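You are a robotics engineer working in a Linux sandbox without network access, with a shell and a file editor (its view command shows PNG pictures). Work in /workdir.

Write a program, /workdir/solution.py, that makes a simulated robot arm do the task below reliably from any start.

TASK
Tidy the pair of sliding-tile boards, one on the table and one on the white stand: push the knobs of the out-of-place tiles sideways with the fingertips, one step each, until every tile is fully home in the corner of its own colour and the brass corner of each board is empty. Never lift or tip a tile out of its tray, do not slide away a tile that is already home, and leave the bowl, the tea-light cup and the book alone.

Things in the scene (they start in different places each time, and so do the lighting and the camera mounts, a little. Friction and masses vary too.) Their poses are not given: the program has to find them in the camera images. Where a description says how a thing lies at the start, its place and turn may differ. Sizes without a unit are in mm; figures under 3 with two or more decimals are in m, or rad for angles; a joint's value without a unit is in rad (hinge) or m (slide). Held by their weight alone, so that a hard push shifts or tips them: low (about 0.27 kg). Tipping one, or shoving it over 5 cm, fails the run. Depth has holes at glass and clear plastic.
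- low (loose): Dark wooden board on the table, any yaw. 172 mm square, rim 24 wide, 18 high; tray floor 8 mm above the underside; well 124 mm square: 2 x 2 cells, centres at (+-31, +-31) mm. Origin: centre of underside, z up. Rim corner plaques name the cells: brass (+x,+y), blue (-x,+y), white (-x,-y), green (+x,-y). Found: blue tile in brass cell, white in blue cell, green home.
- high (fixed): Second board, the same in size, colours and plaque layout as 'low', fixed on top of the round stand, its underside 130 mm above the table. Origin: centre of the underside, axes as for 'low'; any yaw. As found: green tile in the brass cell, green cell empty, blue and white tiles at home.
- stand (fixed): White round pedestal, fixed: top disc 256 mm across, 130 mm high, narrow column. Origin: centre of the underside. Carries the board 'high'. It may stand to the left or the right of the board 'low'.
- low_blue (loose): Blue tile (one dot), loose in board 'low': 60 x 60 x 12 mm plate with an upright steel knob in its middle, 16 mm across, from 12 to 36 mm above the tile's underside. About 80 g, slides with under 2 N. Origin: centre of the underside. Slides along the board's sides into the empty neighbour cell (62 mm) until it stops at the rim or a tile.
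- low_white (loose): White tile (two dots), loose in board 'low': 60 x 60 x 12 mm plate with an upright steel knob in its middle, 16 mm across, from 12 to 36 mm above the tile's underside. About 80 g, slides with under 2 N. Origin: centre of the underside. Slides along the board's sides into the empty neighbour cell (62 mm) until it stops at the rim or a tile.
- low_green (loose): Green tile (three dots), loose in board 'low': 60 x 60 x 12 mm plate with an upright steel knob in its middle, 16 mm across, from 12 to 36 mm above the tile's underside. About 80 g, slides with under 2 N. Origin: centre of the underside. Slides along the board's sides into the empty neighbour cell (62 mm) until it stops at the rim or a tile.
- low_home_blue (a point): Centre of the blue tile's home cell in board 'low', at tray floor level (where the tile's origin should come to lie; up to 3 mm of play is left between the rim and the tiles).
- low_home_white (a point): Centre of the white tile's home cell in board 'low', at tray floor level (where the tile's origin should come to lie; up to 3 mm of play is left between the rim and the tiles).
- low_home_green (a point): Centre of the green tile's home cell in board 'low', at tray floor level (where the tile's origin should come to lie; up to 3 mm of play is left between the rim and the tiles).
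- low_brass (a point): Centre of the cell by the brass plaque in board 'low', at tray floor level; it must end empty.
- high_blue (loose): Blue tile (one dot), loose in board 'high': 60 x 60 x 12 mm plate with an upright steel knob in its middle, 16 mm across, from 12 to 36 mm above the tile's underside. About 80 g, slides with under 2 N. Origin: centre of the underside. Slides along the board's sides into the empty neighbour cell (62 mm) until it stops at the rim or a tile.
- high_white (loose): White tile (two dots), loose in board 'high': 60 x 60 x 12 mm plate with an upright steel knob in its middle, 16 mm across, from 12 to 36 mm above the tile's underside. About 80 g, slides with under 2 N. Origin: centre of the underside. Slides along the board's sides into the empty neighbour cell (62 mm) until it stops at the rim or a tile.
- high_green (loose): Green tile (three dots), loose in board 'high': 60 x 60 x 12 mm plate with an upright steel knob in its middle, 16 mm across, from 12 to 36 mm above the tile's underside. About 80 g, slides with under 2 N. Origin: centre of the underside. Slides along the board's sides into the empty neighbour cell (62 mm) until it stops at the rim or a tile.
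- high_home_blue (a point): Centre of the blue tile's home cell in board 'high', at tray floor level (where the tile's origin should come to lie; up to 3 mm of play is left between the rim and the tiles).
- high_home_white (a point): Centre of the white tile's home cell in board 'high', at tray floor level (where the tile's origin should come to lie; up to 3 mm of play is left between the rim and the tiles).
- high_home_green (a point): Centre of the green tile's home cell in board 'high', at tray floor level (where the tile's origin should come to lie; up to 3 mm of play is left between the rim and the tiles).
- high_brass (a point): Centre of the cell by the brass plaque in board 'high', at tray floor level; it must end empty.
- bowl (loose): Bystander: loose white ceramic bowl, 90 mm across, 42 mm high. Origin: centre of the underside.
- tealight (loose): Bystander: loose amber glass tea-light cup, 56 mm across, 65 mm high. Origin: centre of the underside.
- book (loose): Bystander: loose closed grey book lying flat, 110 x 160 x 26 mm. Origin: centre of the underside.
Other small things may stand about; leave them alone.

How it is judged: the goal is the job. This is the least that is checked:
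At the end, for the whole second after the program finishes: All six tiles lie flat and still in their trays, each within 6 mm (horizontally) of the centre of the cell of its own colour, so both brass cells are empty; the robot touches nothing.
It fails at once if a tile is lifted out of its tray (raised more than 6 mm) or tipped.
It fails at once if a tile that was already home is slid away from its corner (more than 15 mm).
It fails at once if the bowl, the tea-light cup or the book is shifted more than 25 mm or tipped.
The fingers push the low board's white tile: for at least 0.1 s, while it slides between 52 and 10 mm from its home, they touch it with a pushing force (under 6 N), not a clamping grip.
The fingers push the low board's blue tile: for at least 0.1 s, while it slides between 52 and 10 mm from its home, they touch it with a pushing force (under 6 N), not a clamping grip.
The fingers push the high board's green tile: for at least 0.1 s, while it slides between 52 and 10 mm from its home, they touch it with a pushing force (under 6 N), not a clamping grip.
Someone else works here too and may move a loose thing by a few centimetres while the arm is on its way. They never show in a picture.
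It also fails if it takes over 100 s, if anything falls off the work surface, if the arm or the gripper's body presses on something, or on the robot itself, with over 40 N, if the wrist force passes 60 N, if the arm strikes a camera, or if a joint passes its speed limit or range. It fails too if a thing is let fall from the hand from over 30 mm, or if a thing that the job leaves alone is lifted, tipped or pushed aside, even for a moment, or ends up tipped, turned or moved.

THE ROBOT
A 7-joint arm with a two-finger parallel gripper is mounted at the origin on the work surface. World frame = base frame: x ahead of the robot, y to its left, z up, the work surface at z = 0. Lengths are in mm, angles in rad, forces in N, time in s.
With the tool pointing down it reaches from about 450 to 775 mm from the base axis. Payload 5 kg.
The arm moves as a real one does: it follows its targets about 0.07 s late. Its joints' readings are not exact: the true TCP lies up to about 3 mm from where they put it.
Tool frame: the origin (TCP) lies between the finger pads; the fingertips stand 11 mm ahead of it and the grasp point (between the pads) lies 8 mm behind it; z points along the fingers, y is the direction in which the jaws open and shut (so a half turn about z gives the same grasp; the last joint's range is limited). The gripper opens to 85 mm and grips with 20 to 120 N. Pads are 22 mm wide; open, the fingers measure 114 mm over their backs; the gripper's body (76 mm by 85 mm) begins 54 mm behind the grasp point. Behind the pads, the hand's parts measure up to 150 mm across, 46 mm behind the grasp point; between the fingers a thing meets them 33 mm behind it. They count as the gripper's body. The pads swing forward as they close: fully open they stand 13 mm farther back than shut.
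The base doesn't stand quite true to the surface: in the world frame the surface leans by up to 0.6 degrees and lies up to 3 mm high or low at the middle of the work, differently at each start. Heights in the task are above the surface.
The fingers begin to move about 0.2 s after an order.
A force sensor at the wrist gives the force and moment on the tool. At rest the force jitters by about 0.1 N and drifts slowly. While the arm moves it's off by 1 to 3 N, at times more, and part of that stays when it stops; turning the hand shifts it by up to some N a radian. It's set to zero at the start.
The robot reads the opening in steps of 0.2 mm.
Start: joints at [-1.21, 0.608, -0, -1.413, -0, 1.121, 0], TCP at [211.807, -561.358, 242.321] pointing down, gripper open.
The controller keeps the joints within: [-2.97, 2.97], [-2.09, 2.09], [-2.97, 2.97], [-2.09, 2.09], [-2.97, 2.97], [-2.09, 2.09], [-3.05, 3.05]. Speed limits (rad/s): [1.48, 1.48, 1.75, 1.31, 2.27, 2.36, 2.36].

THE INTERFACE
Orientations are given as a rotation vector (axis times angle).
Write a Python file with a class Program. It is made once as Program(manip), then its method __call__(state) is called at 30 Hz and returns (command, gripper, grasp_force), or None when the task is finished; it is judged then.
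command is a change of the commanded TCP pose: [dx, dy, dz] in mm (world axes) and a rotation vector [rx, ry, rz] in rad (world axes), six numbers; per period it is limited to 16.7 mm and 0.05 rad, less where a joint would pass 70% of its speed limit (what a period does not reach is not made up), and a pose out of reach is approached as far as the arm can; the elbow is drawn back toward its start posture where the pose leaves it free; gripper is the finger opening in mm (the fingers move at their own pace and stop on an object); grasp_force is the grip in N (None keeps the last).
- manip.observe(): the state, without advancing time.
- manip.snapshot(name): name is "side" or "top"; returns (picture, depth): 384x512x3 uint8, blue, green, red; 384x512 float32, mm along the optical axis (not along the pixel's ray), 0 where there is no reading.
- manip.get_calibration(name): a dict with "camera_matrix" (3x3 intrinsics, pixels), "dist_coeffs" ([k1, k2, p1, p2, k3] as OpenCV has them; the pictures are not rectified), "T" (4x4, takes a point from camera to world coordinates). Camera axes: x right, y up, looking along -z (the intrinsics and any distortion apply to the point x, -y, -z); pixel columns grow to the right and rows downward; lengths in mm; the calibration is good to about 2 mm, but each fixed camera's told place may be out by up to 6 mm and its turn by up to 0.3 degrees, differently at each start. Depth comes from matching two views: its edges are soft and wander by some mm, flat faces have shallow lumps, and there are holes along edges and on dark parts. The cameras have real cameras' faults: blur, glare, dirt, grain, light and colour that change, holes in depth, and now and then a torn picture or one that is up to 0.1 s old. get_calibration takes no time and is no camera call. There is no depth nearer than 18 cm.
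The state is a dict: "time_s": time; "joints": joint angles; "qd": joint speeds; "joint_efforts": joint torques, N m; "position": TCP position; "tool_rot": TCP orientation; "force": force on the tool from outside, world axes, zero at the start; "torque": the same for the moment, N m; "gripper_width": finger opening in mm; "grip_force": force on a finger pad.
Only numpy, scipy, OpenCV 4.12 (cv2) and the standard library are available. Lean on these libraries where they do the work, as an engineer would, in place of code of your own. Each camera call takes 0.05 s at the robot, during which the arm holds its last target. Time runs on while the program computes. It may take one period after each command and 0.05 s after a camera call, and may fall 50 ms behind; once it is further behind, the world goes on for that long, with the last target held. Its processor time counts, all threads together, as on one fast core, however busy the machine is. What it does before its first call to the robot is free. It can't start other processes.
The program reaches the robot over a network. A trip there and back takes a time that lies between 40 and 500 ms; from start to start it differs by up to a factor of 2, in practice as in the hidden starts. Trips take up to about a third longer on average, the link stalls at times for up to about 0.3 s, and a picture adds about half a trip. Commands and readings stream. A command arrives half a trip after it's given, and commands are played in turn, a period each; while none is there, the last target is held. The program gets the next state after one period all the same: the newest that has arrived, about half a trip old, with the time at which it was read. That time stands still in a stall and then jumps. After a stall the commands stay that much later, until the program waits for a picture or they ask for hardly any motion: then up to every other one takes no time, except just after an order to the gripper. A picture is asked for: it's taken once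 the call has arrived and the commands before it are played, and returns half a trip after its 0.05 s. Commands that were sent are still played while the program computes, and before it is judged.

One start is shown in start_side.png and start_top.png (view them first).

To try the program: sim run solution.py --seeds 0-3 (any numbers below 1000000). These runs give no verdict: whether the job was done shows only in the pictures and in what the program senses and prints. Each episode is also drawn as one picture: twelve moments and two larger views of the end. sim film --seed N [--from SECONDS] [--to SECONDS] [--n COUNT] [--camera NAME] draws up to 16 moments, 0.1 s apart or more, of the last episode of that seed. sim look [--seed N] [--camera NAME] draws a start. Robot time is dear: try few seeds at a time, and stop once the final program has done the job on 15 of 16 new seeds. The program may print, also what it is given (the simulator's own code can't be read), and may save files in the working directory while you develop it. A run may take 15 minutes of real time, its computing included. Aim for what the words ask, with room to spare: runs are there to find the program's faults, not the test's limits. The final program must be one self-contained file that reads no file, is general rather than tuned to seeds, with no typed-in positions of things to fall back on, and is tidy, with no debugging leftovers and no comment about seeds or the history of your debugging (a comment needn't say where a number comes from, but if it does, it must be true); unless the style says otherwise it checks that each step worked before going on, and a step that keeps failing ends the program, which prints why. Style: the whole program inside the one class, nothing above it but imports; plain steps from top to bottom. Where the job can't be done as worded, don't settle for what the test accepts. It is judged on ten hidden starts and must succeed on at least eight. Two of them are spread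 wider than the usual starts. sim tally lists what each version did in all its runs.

View /workdir/start_side.png

View /workdir/start_top.png

```bash
cd /workdir; ls -la; sim --help; sim run --help; sim look --help; nproc; python3 -V
```

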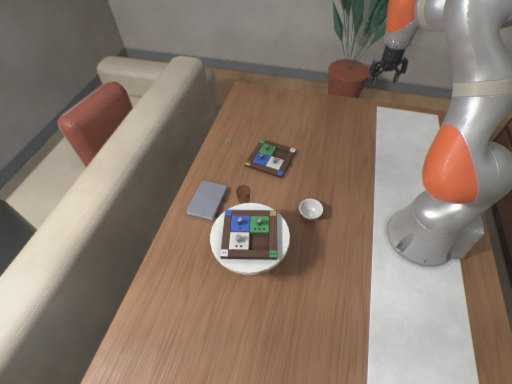

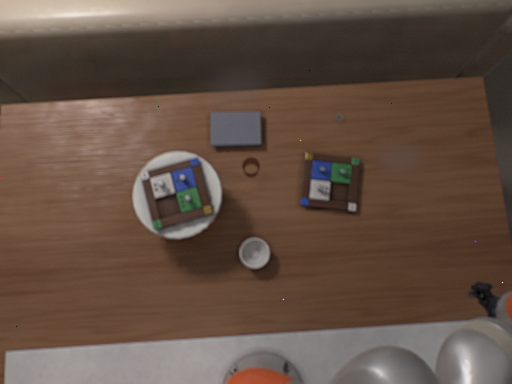

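```text
total 452
drwxr-xr-x  3 agent agent   4096 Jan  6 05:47 .
drwxr-xr-x 23 root  root    4096 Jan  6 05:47 ..
drwxr-xr-x  2 agent agent   4096 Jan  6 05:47 pics
-rw-r--r--  1 agent agent 224930 Jan  1  1970 start_side.png
-rw-r--r--  1 agent agent 223495 Jan  1  1970 start_top.png
usage: sim [-h] {run,look,film,tally} ...

positional arguments:
  {run,look,film,tally}

options:
  -h, --help            show this help message and exit
usage: sim run [-h] [--seeds SEEDS] [--film] program

positional arguments:
  program

options:
  -h, --help     show this help message and exit
  --seeds SEEDS
  --film
usage: sim look [-h] [--seed SEED] [--camera CAMERA]

options:
  -h, --help       show this help message and exit
  --seed SEED
  --camera CAMERA
4
Python 3.13.15
```

```bash
cd /workdir; mkdir -p data; cat > cap.py <<'E'
import numpy as np, pickle, time, os
class Program:
    def __init__(s, m): s.m=m
    def __call__(s, st):
        d={'state':st}
        for n in ('top','side'):
            d[n+'_cal']=s.m.get_calibration(n)
            d[n]=[]
            for i in range(3):
                d[n].append(s.m.snapshot(n)); print(n,s.m.observe()['time_s'])
        k=int(abs(d['top_cal']['T'][0][3])*1000)
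        pickle.dump(d,open(f'/workdir/data/c{k}.pkl','wb'))
        print(k,st,d['top_cal'],d['side_cal'])
        return None
E
sim run cap.py --seeds 0-5 | cut -c1-1500 | head -120; ls data pics
```

```text
seed 0: ran (4.01 s)
  peaks (forces smoothed over 0.04 s; joint_speed as a share of its limit): {'wrist_N': 0.03, 'joint_speed': 0.0}
  printed:
    top 0.3333
    top 0.775
    top 1.2083
    side 1.6667
    side 2.1333
    side 2.5583
    282423 {'time_s': 0.0, 'joints': array([-1.21000392e+00,  6.07798041e-01,  7.67954692e-06, -1.41319819e+00,
            2.58443618e-08,  1.12059091e+00,  7.55106050e-06]), 'qd': array([-0.00200304, -0.0011343 , -0.00160901, -0.00019061,  0.00060704,
            0.00304762,  0.0004636 ]), 'joint_efforts': array([-1.48757114e-01, -5.79267905e+01, -5.45751269e-01,  2.39722149e+01,
           -6.58448842e-01,  6.26299029e-03,  5.36978765e-02]), 'position': array([ 211.81042301, -561.36083278,  242.32292316]), 'tool_rot': array([-2.58396152e+00,  1.78682517e+00, -1.10673821e-05]), 'force': array([0., 0., 0.]), 'torque': array([-0.00252992, -0.00163645, -0.00380541]), 'grip_force': 0.0, 'gripper_width': 85.44} {'camera_matrix': array([[488.384     ,   0.        , 255.15866667],
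           [  0.        , 488.16      , 190.46533333],
           [  0.        ,   0.        ,   1.        ]]), 'dist_coeffs': array([0., 0., 0., 0., 0.]), 'T': array([[-2.12274054e-02,  9.75319817e-01, -2.19774094e-01,
             2.82423828e+02],
           [-9.99744053e-01, -2.24279702e-02, -2.96882824e-03,
            -1.51115616e+01],
           [-7.82464385e-03,  2.19654823e-01,  9.75546275e-01,
             1.48602681e+03],
           [ 0.00000000e+00,  0.00000000e+00,  0.00000000e+00,
             1.00000000e+00]])} {'camera_matrix': array([[314.16 ,   0.   , 259.564],
           [  0.   , 313.648, 193.812],
           [  0.   ,   0.   ,   1.   ]]), 'dist_coeffs': array([-5.397e-02,  6.045e-02, -7.000e-05,  4.300e-04, -1.970e-02]), 'T': array([[-9.68782137e-01,  1.98871080e-01, -1.48025213e-01,
             4.24528232e+02],
           [-2.47594322e-01, -7.45840806e-01,  6.18399987e-01,
             6.96945140e+02],
           [ 1.25786290e-02,  6.35745063e-01,  7.71796600e-01,
             9.85888565e+02],
           [ 0.00000000e+00,  0.00000000e+00,  0.00000000e+00,
             1.00000000e+00]])}
seed 1: ran (3.75 s)
  peaks (forces smoothed over 0.04 s; joint_speed as a share of its limit): {'wrist_N': 0.03, 'joint_speed': 0.0}
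  printed:
    top 0.2917
    top 0.7
    top 1.0833
    side 1.5167
    side 1.9167
    side 2.3333
    276249 {'time_s': 0.0, 'joints': array([-1.20999926e+00,  6.07802342e-01,  8.21296465e-07, -1.41320300e+00,
            1.27564908e-06,  1.12060378e+00, -1.98993962e-06]), 'qd': array([-1.62868303e-03,  7.80856847e-05,  1.90466928e-03,  1.90675672e-03,
            1.12250076e-03,  1.64979271e-03,  8.37937141e-04]), 'joint_efforts': array([ 4.25813375e-01, -5.79682487e+01, -2.48396853e-01,  2.39981438e+01,
           -5.81005593e-01,  3.70240442e-02,  5.28055072e-02]), 'position': array([ 211.80747286, -561.35505874,  242.31860995]), 'tool_rot': array([-2.58396029e+00,  1.78680900e+00,  1.98311053e-05]), 'force': array([0., 0., 0.]), 'torque': array([ 0.00375521, -0.00859176,  0.00254196]), 'grip_force': 0.0, 'gripper_width': 85.44} {'camera_matrix': array([[488.384     ,   0.        , 255.15866667],
           [  0.        , 488.16      , 190.46533333],
           [  0.        ,   0.        ,   1.        ]]), 'dist_coeffs': array([0., 0., 0., 0., 0.]), 'T': array([[-3.58442265e-02,  9.75539632e-01, -2.16881574e-01,
             2.76249724e+02],
           [-9.99327160e-01, -3.66768784e-02,  1.86095172e-04,
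             4.23925550e+00],
           [-7.77299589e-03,  2.16742318e-01,  9.76197904e-01,
             1.50756470e+03],
           [ 0.00000000e+00,  0.00000000e+00,  0.00000000e+00,
             1.00000000e+00]])} {'camera_matrix': array([[314.16 ,   0.   , 259.564],
           [  0.   , 313.648, 193.812],
           [  0.   ,   0.   ,   1.   ]]), 'dist_coeffs': array([-5.397e-02,  6.045e-02, -7.000e-05,  4.300e-04, -1.970e-02]), 'T': array([[-9.77349206e-01,  1.60311193e-01, -1.38162408e-01,
             4.31809619e+02],
           [-2.11572298e-01, -7.55761844e-01,  6.19726712e-01,
             7.17635006e+02],
           [-5.06874727e-03,  6.34920748e-01,  7.72560646e-01,
             9.95577117e+02],
           [ 0.00000000e+00,  0.00000000e+00,  0.00000000e+00,
             1.00000000e+00]])}
seed 2: ran (3.57 s)
  peaks (forces smoothed over 0.04 s; joint_speed as a share of its limit): {'wrist_N': 0.04, 'joint_speed': 0.0}
  printed:
    top 0.2667
    top 0.6417
    top 1.025
    side 1.4
    side 1.7833
    side 2.1583
    272379 {'time_s': 0.0, 'joints': array([-1.20999264e+00,  6.07802597e-01,  4.00709661e-06, -1.41319868e+00,
           -3.96755376e-06,  1.12060743e+00,  1.17745016e-06]), 'qd': array([ 0.00114544,  0.00051978,  0.00137309, -0.00192034,  0.00131119,
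            0.00052151,  0.00025878]), 'joint_efforts': array([-2.84768180e-01, -5.78982564e+01, -6.68546765e-01,  2.39806068e+01,
           -6.48357203e-01,  8.39506222e-03, -9.33516833e-03]), 'position': array([ 211.81190581, -561.3543624 ,  242.32001153]), 'tool_rot': array([-2.58396991e+00,  1.78679970e+00,  2.18925275e-05]), 'force': array([0., 0., 0.]), 'torque': array([ 0.00094574,  0.00493398, -0.00268723]), 'grip_force': 0.0, 'gripper_width': 85.44} {'camera_matrix': array([[488.384     ,   0.        , 255.15866667],
           [  0.        , 488.16      , 190.46533333],
           [  0.        ,   0.        ,   1.        ]]), 'dist_coeffs': array([0., 0., 0., 0., 0.]), 'T': array([[-7.97182209e-02,  9.71309413e-01, -2.24060327e-01,
             2.72379544e+02],
           [-9.96808311e-01, -7.86394534e-02,  1.37487248e-02,
             9.40133991e+00],
           [-4.26571580e-03,  2.24441220e-01,  9.74478292e-01,
             1.51090351e+03],
           [ 0.00000000e+00,  0.00000000e+00,  0.00000000e+00,
             1.00000000e+00]])} {'camera_matrix': array([[314.16 ,   0.   , 259.564],
           [  0.   , 313.648, 193.812],
           [  0.   ,   0.   ,   1.   ]]), 'dist_coeffs': array([-5.397e-02,  6.045e-02, -7.000e-05,  4.300e-04, -1.970e-02]), 'T': array([[-9.68634305e-01,  1.91545842e-01, -1.58296476e-01,
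             4.18831393e+02],
           [-2.48487950e-01, -7.49599743e-01,  6.13476946e-01,
             7.13095096e+02],
           [-1.15003985e-03,  6.33569582e-01,  7.73684860e-01,
             1.02106719e+03],
           [ 0.00000000e+00,  0.00000000e+00,  0.00000000e+00,
             1.00000000e+00]])}
seed 3: ran (3.48 s)
  peaks (forces smoothed over 0.04 s; joint_speed as a share of its limit): {'wrist_N': 0.03, 'joint_speed': 0.0}
  printed:
    top 0.25
    top 0.6167
    top 1.0
    side 1.3583
    side 1.7167
    side 2.075
    274150 {'time_s': 0.0, 'joints': array([-1.20999728e+00,  6.07801639e-01, -7.94608046e-07, -1.41319912e+00,
            7.81549564e-06,  1.12060109e+00,  2.72613593e-06]), 'qd': array([ 1.90926155e-04,  1.13705484e-03, -5.17021299e-04, -1.18306915e-03,
            1.22453780e-06, -2.30384062e-03,  1.24385843e-04]), 'joint_efforts': array([ -0.58497849, -58.10761437,  -0.81535781,  23.82540117,
            -0.66338361,   0.06197697,   0.06504709]), 'position': array([ 211.81026461, -561.35684287,  242.32042942]), 'tool_rot': array([-2.58395417e+00,  1.78681795e+00,  5.99028113e-06]), 'force': array([0., 0., 0.]), 'torque': array([-0.00249926, -0.00347442, -0.00531299]), 'grip_force': 0.0, 'gripper_width': 85.44} {'camera_matrix': array([[488.384     ,   0.        , 255.15866667],
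           [  0.        , 488.16      , 190.46533333],
           [  0.        ,   0.        ,   1.        ]]), 'dist_coeffs': array([0., 0., 0., 0., 0.]), 'T': array([[ 7.74352309e-02,  9.75023358e-01, -2.08166366e-01,
             2.74150412e+02],
           [-9.96980230e-01,  7.69520604e-02, -1.04307818e-02,
            -4.52286849e-01],
           [ 5.84857492e-03,  2.08345462e-01,  9.78037813e-01,
             1.50526943e+03],
           [ 0.00000000e+00,  0.00000000e+00,  0.00000000e+00,
             1.00000000e+00]])} {'camera_matrix': array([[314.16 ,   0.   , 259.564],
           [  0.   , 313.648, 193.812],
           [  0.   ,   0.   ,   1.   ]]), 'dist_coeffs': array([-5.397e-02,  6.045e-02, -7.000e-05,  4.300e-04, -1.970e-02]), 'T': array([[-9.71141847e-01,  1.76390184e-01, -1.60530422e-01,
             3.94186526e+02],
           [-2.38479203e-01, -7.27597448e-01,  6.43218178e-01,
             7.23458199e+02],
data:
c272379.pkl
c274150.pkl
c275184.pkl
c275817.pkl
c276249.pkl
c282423.pkl

pics:
```

```bash
cd /workdir; cat > v.py <<'E'
import pickle,glob,cv2,numpy as np
fs=sorted(glob.glob('data/c*.pkl'))
D=[pickle.load(open(f,'rb')) for f in fs]
for n in('top','side'):
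    im=[d[n][0][0] for d in D]
    cv2.imwrite(f'pics/all_{n}.png',np.vstack([np.hstack(im[:3]),np.hstack(im[3:6])]))
def cloud(dep,c):
    v,u=np.mgrid[:384,:512]
    p=cv2.undistortPoints(np.stack([u,v],-1).reshape(-1,1,2).astype(float),c['camera_matrix'],c['dist_coeffs']).reshape(384,512,2)
    r=np.dstack([p[...,0],-p[...,1],-np.ones((384,512))])*dep[...,None]
    return r@c['T'][:3,:3].T+c['T'][:3,3]
d=D[-1];rows=[]
for n,(y,x) in(('top',(130,120)),('side',(135,130))):
    im,dep=d[n][0];z=cloud(dep,d[n+'_cal'])[...,2]
    z=np.where(z>100,z-130,z)
    zc=cv2.applyColorMap(np.clip((z+10)*4,0,255).astype('uint8'),cv2.COLORMAP_TURBO);zc[dep==0]=0
    rows.append(np.hstack([cv2.resize(a[y:y+140,x:x+260],None,fx=3.5,fy=3.5,interpolation=cv2.INTER_NEAREST) for a in(im,zc)]))
cv2.imwrite('pics/z.png',np.vstack(rows))
E
python3 v.py
```

View /workdir/pics/all_top.png

View /workdir/pics/all_side.png

View /workdir/pics/z.png

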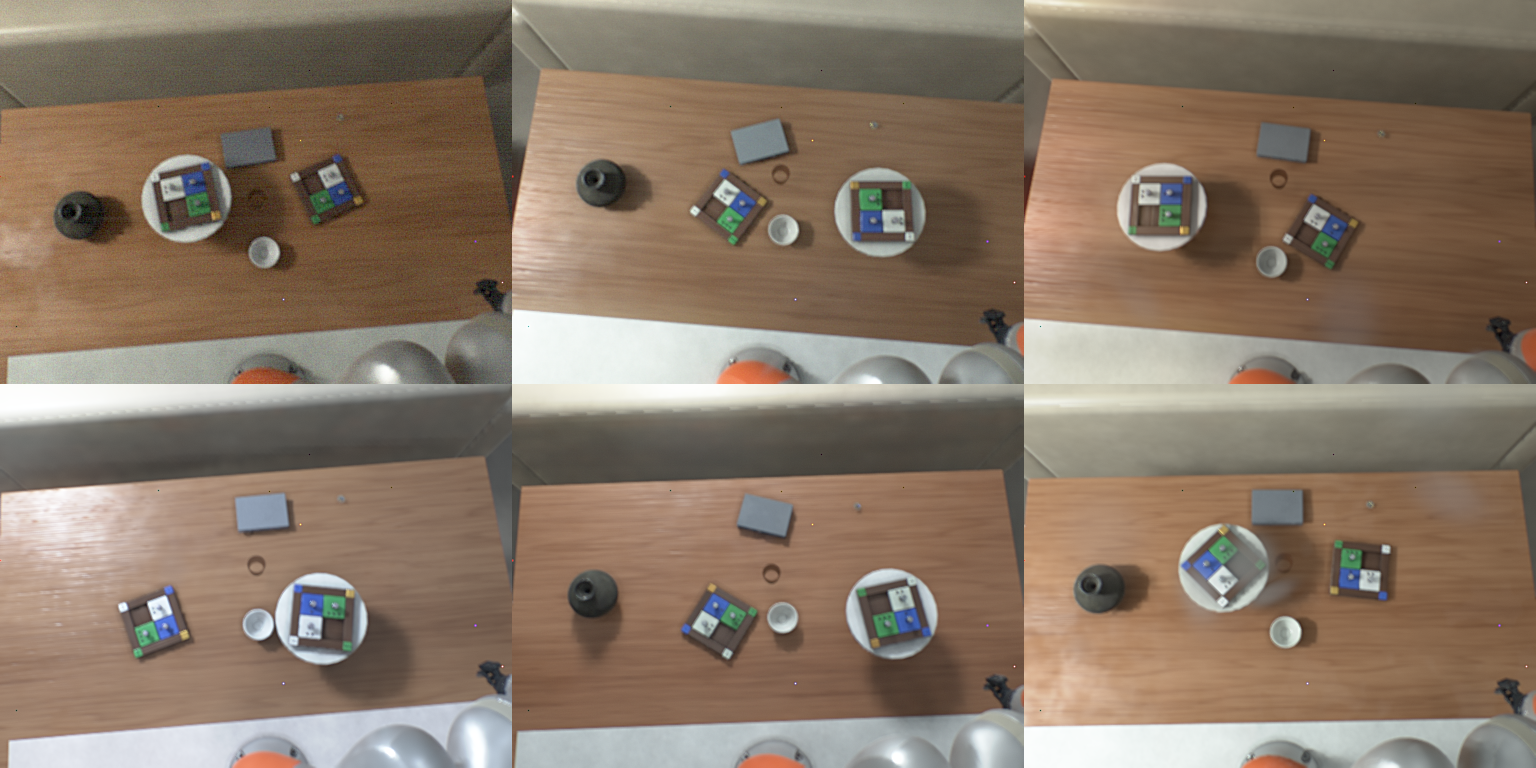

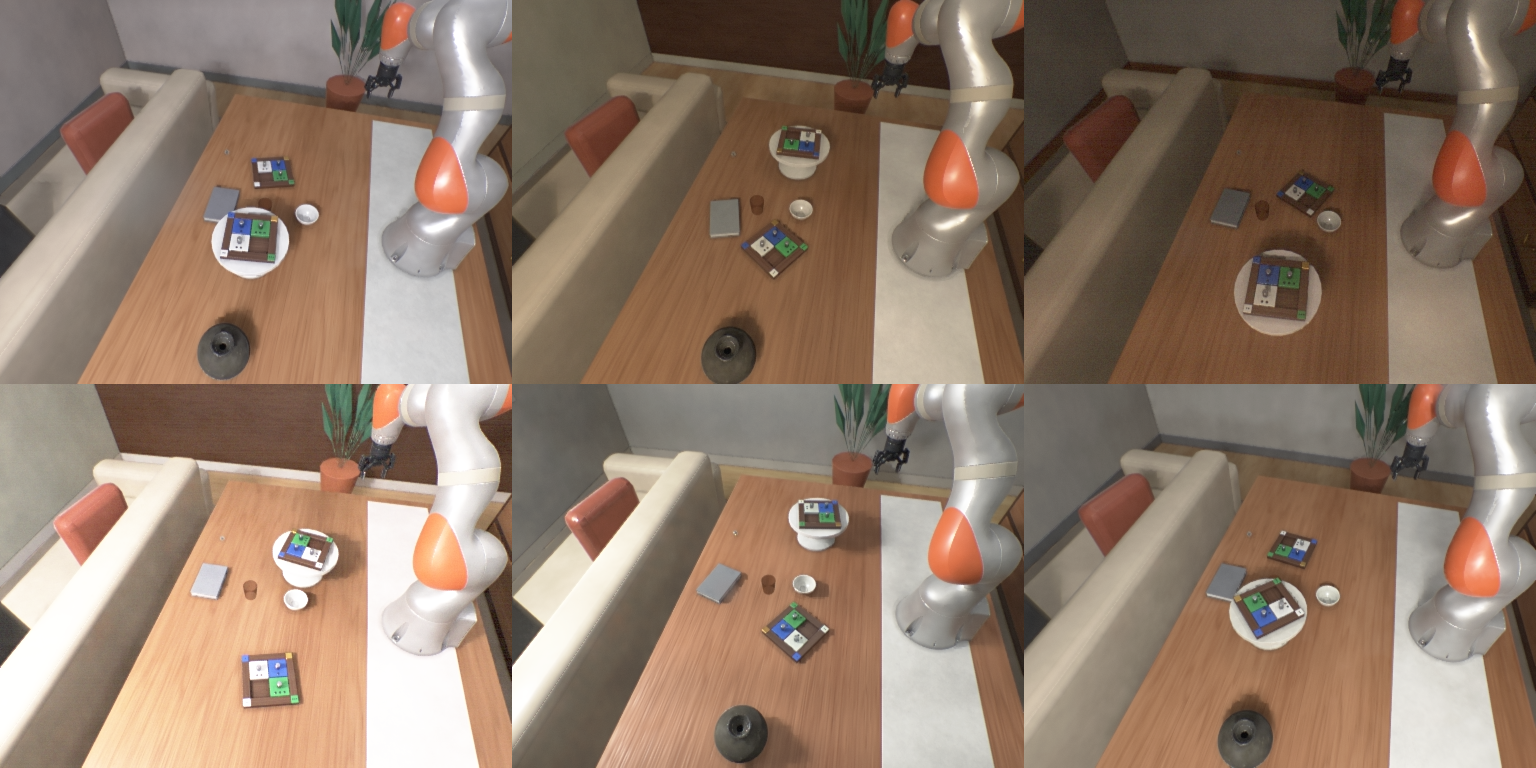

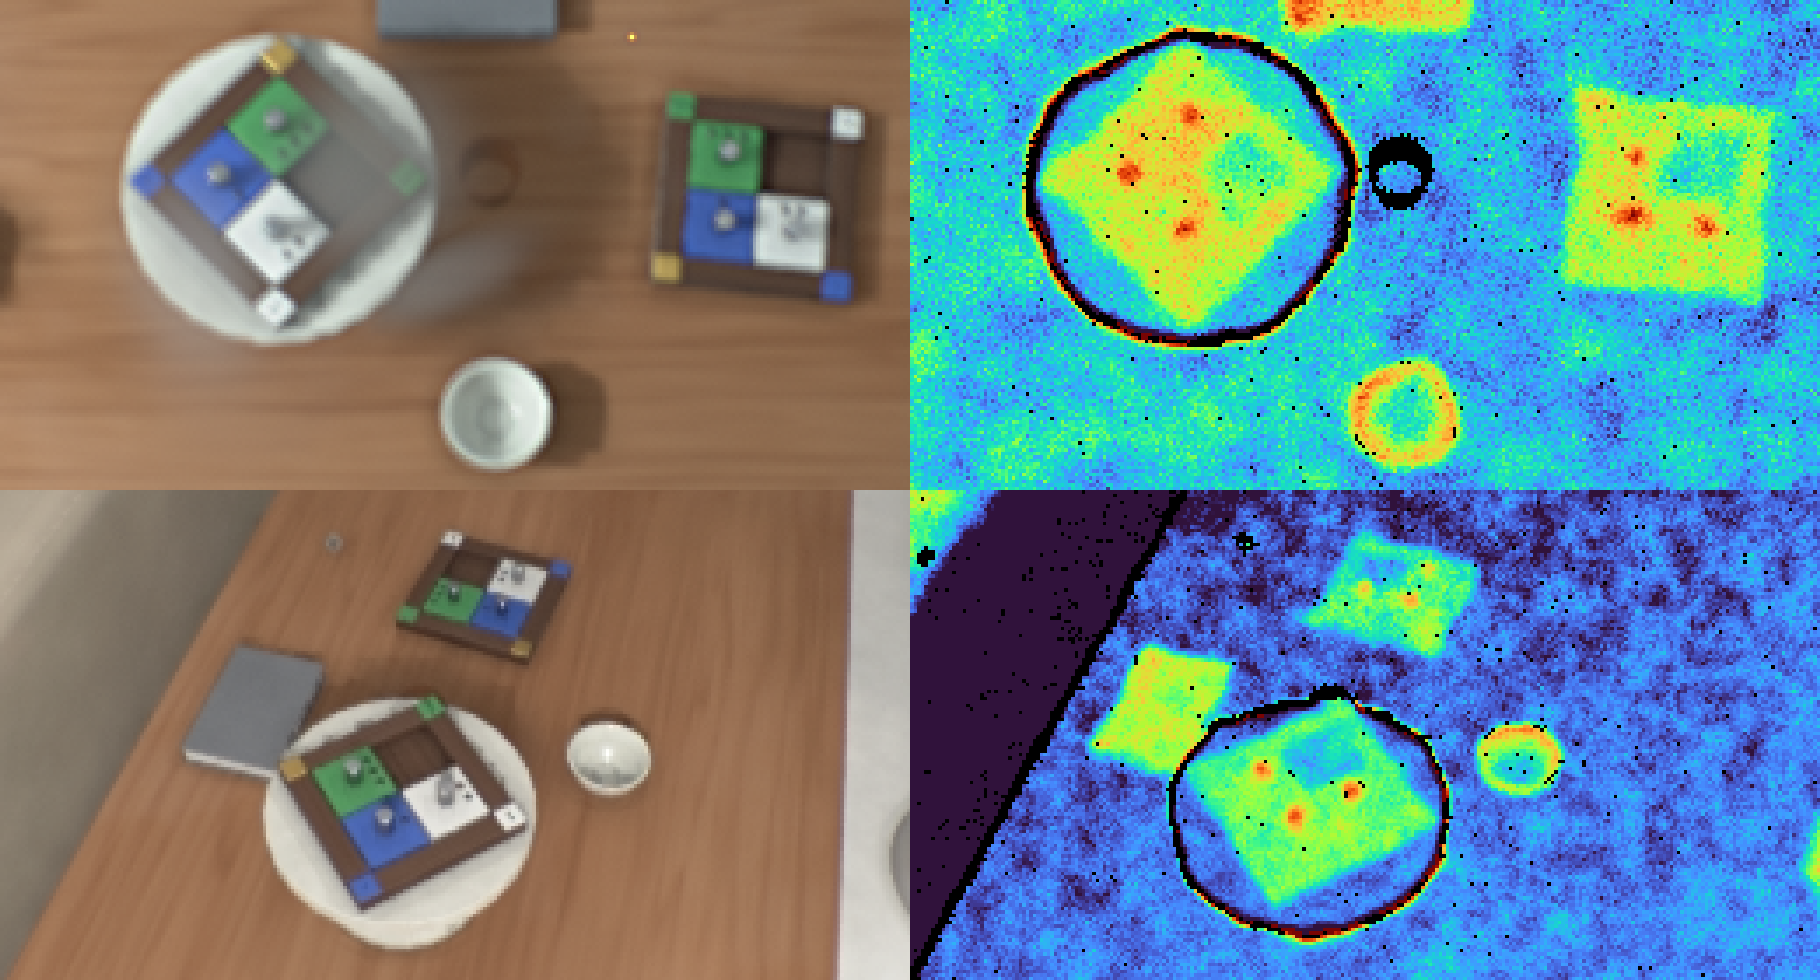

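```bash
cd /workdir; cat > per.py <<'E'
import pickle,glob,cv2,time,numpy as np
from scipy.optimize import least_squares
from scipy.special import expit
CELL=dict(brass=(1,1),blue=(-1,1),white=(-1,-1),green=(1,-1))
FOUND=dict(low=dict(blue='brass',white='blue',green='green'),high=dict(blue='blue',white='white',green='brass'))
BASE=dict(low=0,high=130)
BGR=dict(blue=(170,80,50),white=(210,210,210),green=(70,140,50),brass=(70,150,190),wood=(50,60,85))
def R2(a): return np.array([[np.cos(a),-np.sin(a)],[np.sin(a),np.cos(a)]])
def project(c,P):
    q=(P.reshape(-1,3)-c['T'][:3,3])@c['T'][:3,:3]*[1,-1,-1]
    return cv2.projectPoints(q,np.zeros(3),np.zeros(3),c['camera_matrix'],c['dist_coeffs'])[0].reshape(P.shape[:-1]+(2,))
def rays(c):
    v,u=np.mgrid[:384,:512]
    p=cv2.undistortPoints(np.stack([u,v],-1).reshape(-1,1,2).astype(float),c['camera_matrix'],c['dist_coeffs']).reshape(384,512,2)
    return np.dstack([p[...,0],-p[...,1],-np.ones((384,512))])@c['T'][:3,:3].T
def feat(im):
    b,g,r=cv2.split(np.log(im.astype(np.float32)+15))
    return cv2.merge([b-r,1.5*(g-(b+r)/2),(b+g+r)/6])
def search(c,im,dep,name):
    xs,ys=np.arange(250,950,4.),np.arange(-650,650,4.)
    X,Y=np.meshgrid(xs,ys);z=BASE[name]+19
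    uv=project(c,np.dstack([X,Y,0*X+z])).astype('f4')
    f=feat(cv2.remap(cv2.GaussianBlur(im,(0,0),.8),uv,None,cv2.INTER_LINEAR))
    h=cv2.remap((rays(c)[...,2]*dep+c['T'][2,3]).astype('f4'),uv,None,cv2.INTER_NEAREST)
    ok=cv2.blur((abs(h-z)<45).astype('f4'),(31,31))>.4
    g=np.dstack(np.meshgrid(*[np.arange(-30,31)*4.]*2));best=(-1,)
    for a in np.radians(np.arange(0,360,6)):
        p=g@R2(a);t=np.zeros((61,61,3));t[:]=BGR['wood']
        for k,s in CELL.items(): t[abs(p-np.multiply(s,74)).max(-1)<12]=BGR[k]
        for k,s in FOUND[name].items(): t[abs(p-np.multiply(CELL[s],31)).max(-1)<30]=BGR[k]
        m=abs(p).max(-1)<86;t=feat(t);t-=t[m].mean(0);t[~m]=0
        s=cv2.matchTemplate(f,t,cv2.TM_CCORR)/(t**2).sum()*ok[30:-30,30:-30]
        _,v,_,(i,j)=cv2.minMaxLoc(s)
        if v>best[0]: best=(v,xs[i+30],ys[j+30],a)
    return best
if __name__=='__main__':
    out=[]
    for f in sorted(glob.glob('data/c*.pkl')):
        d=pickle.load(open(f,'rb'));col=[]
        for n in BASE:
            t=time.time();b=search(d['top_cal'],*d['top'][0],n);print(n,np.round(b,2),time.time()-t)
            g=np.dstack(np.meshgrid(np.arange(-150,150)*.7,-np.arange(-150,150)*.7))@R2(b[3]).T+b[1:3]
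            for cam in('top','side'):
                uv=project(d[cam+'_cal'],np.dstack([g,0*g[...,0]+BASE[n]+19])).astype('f4')
                col.append(cv2.remap(d[cam][0][0],uv,None,cv2.INTER_CUBIC))
        out.append(np.vstack(col))
    cv2.imwrite('pics/r.png',np.hstack(out))
E
python3 per.py
```

View /workdir/pics/r.png

```text
low [ 5.90e-01  6.06e+02 -2.34e+02  3.46e+00] 0.462968111038208
high [5.60e-01 5.86e+02 1.90e+02 3.25e+00] 0.42807698249816895
low [  0.58 534.   130.     4.19] 0.43413329124450684
high [ 5.50e-01  5.34e+02 -3.10e+02  1.00e-01] 0.41646862030029297
low [   0.56  498.   -122.      4.19] 0.41944193840026855
high [4.70e-01 5.18e+02 3.46e+02 3.25e+00] 0.44400525093078613
low [  0.54 486.   314.     3.46] 0.4688429832458496
high [   0.56  438.   -182.      4.5 ] 0.42984604835510254
low [  0.51 470.   154.     5.76] 0.4394266605377197
high [   0.54  458.   -342.      1.78] 0.42574310302734375
low [ 5.90e-01  6.22e+02 -2.58e+02  1.47e+00] 0.42820286750793457
high [4.10e-01 6.14e+02 1.50e+02 5.45e+00] 0.4214332103729248
```

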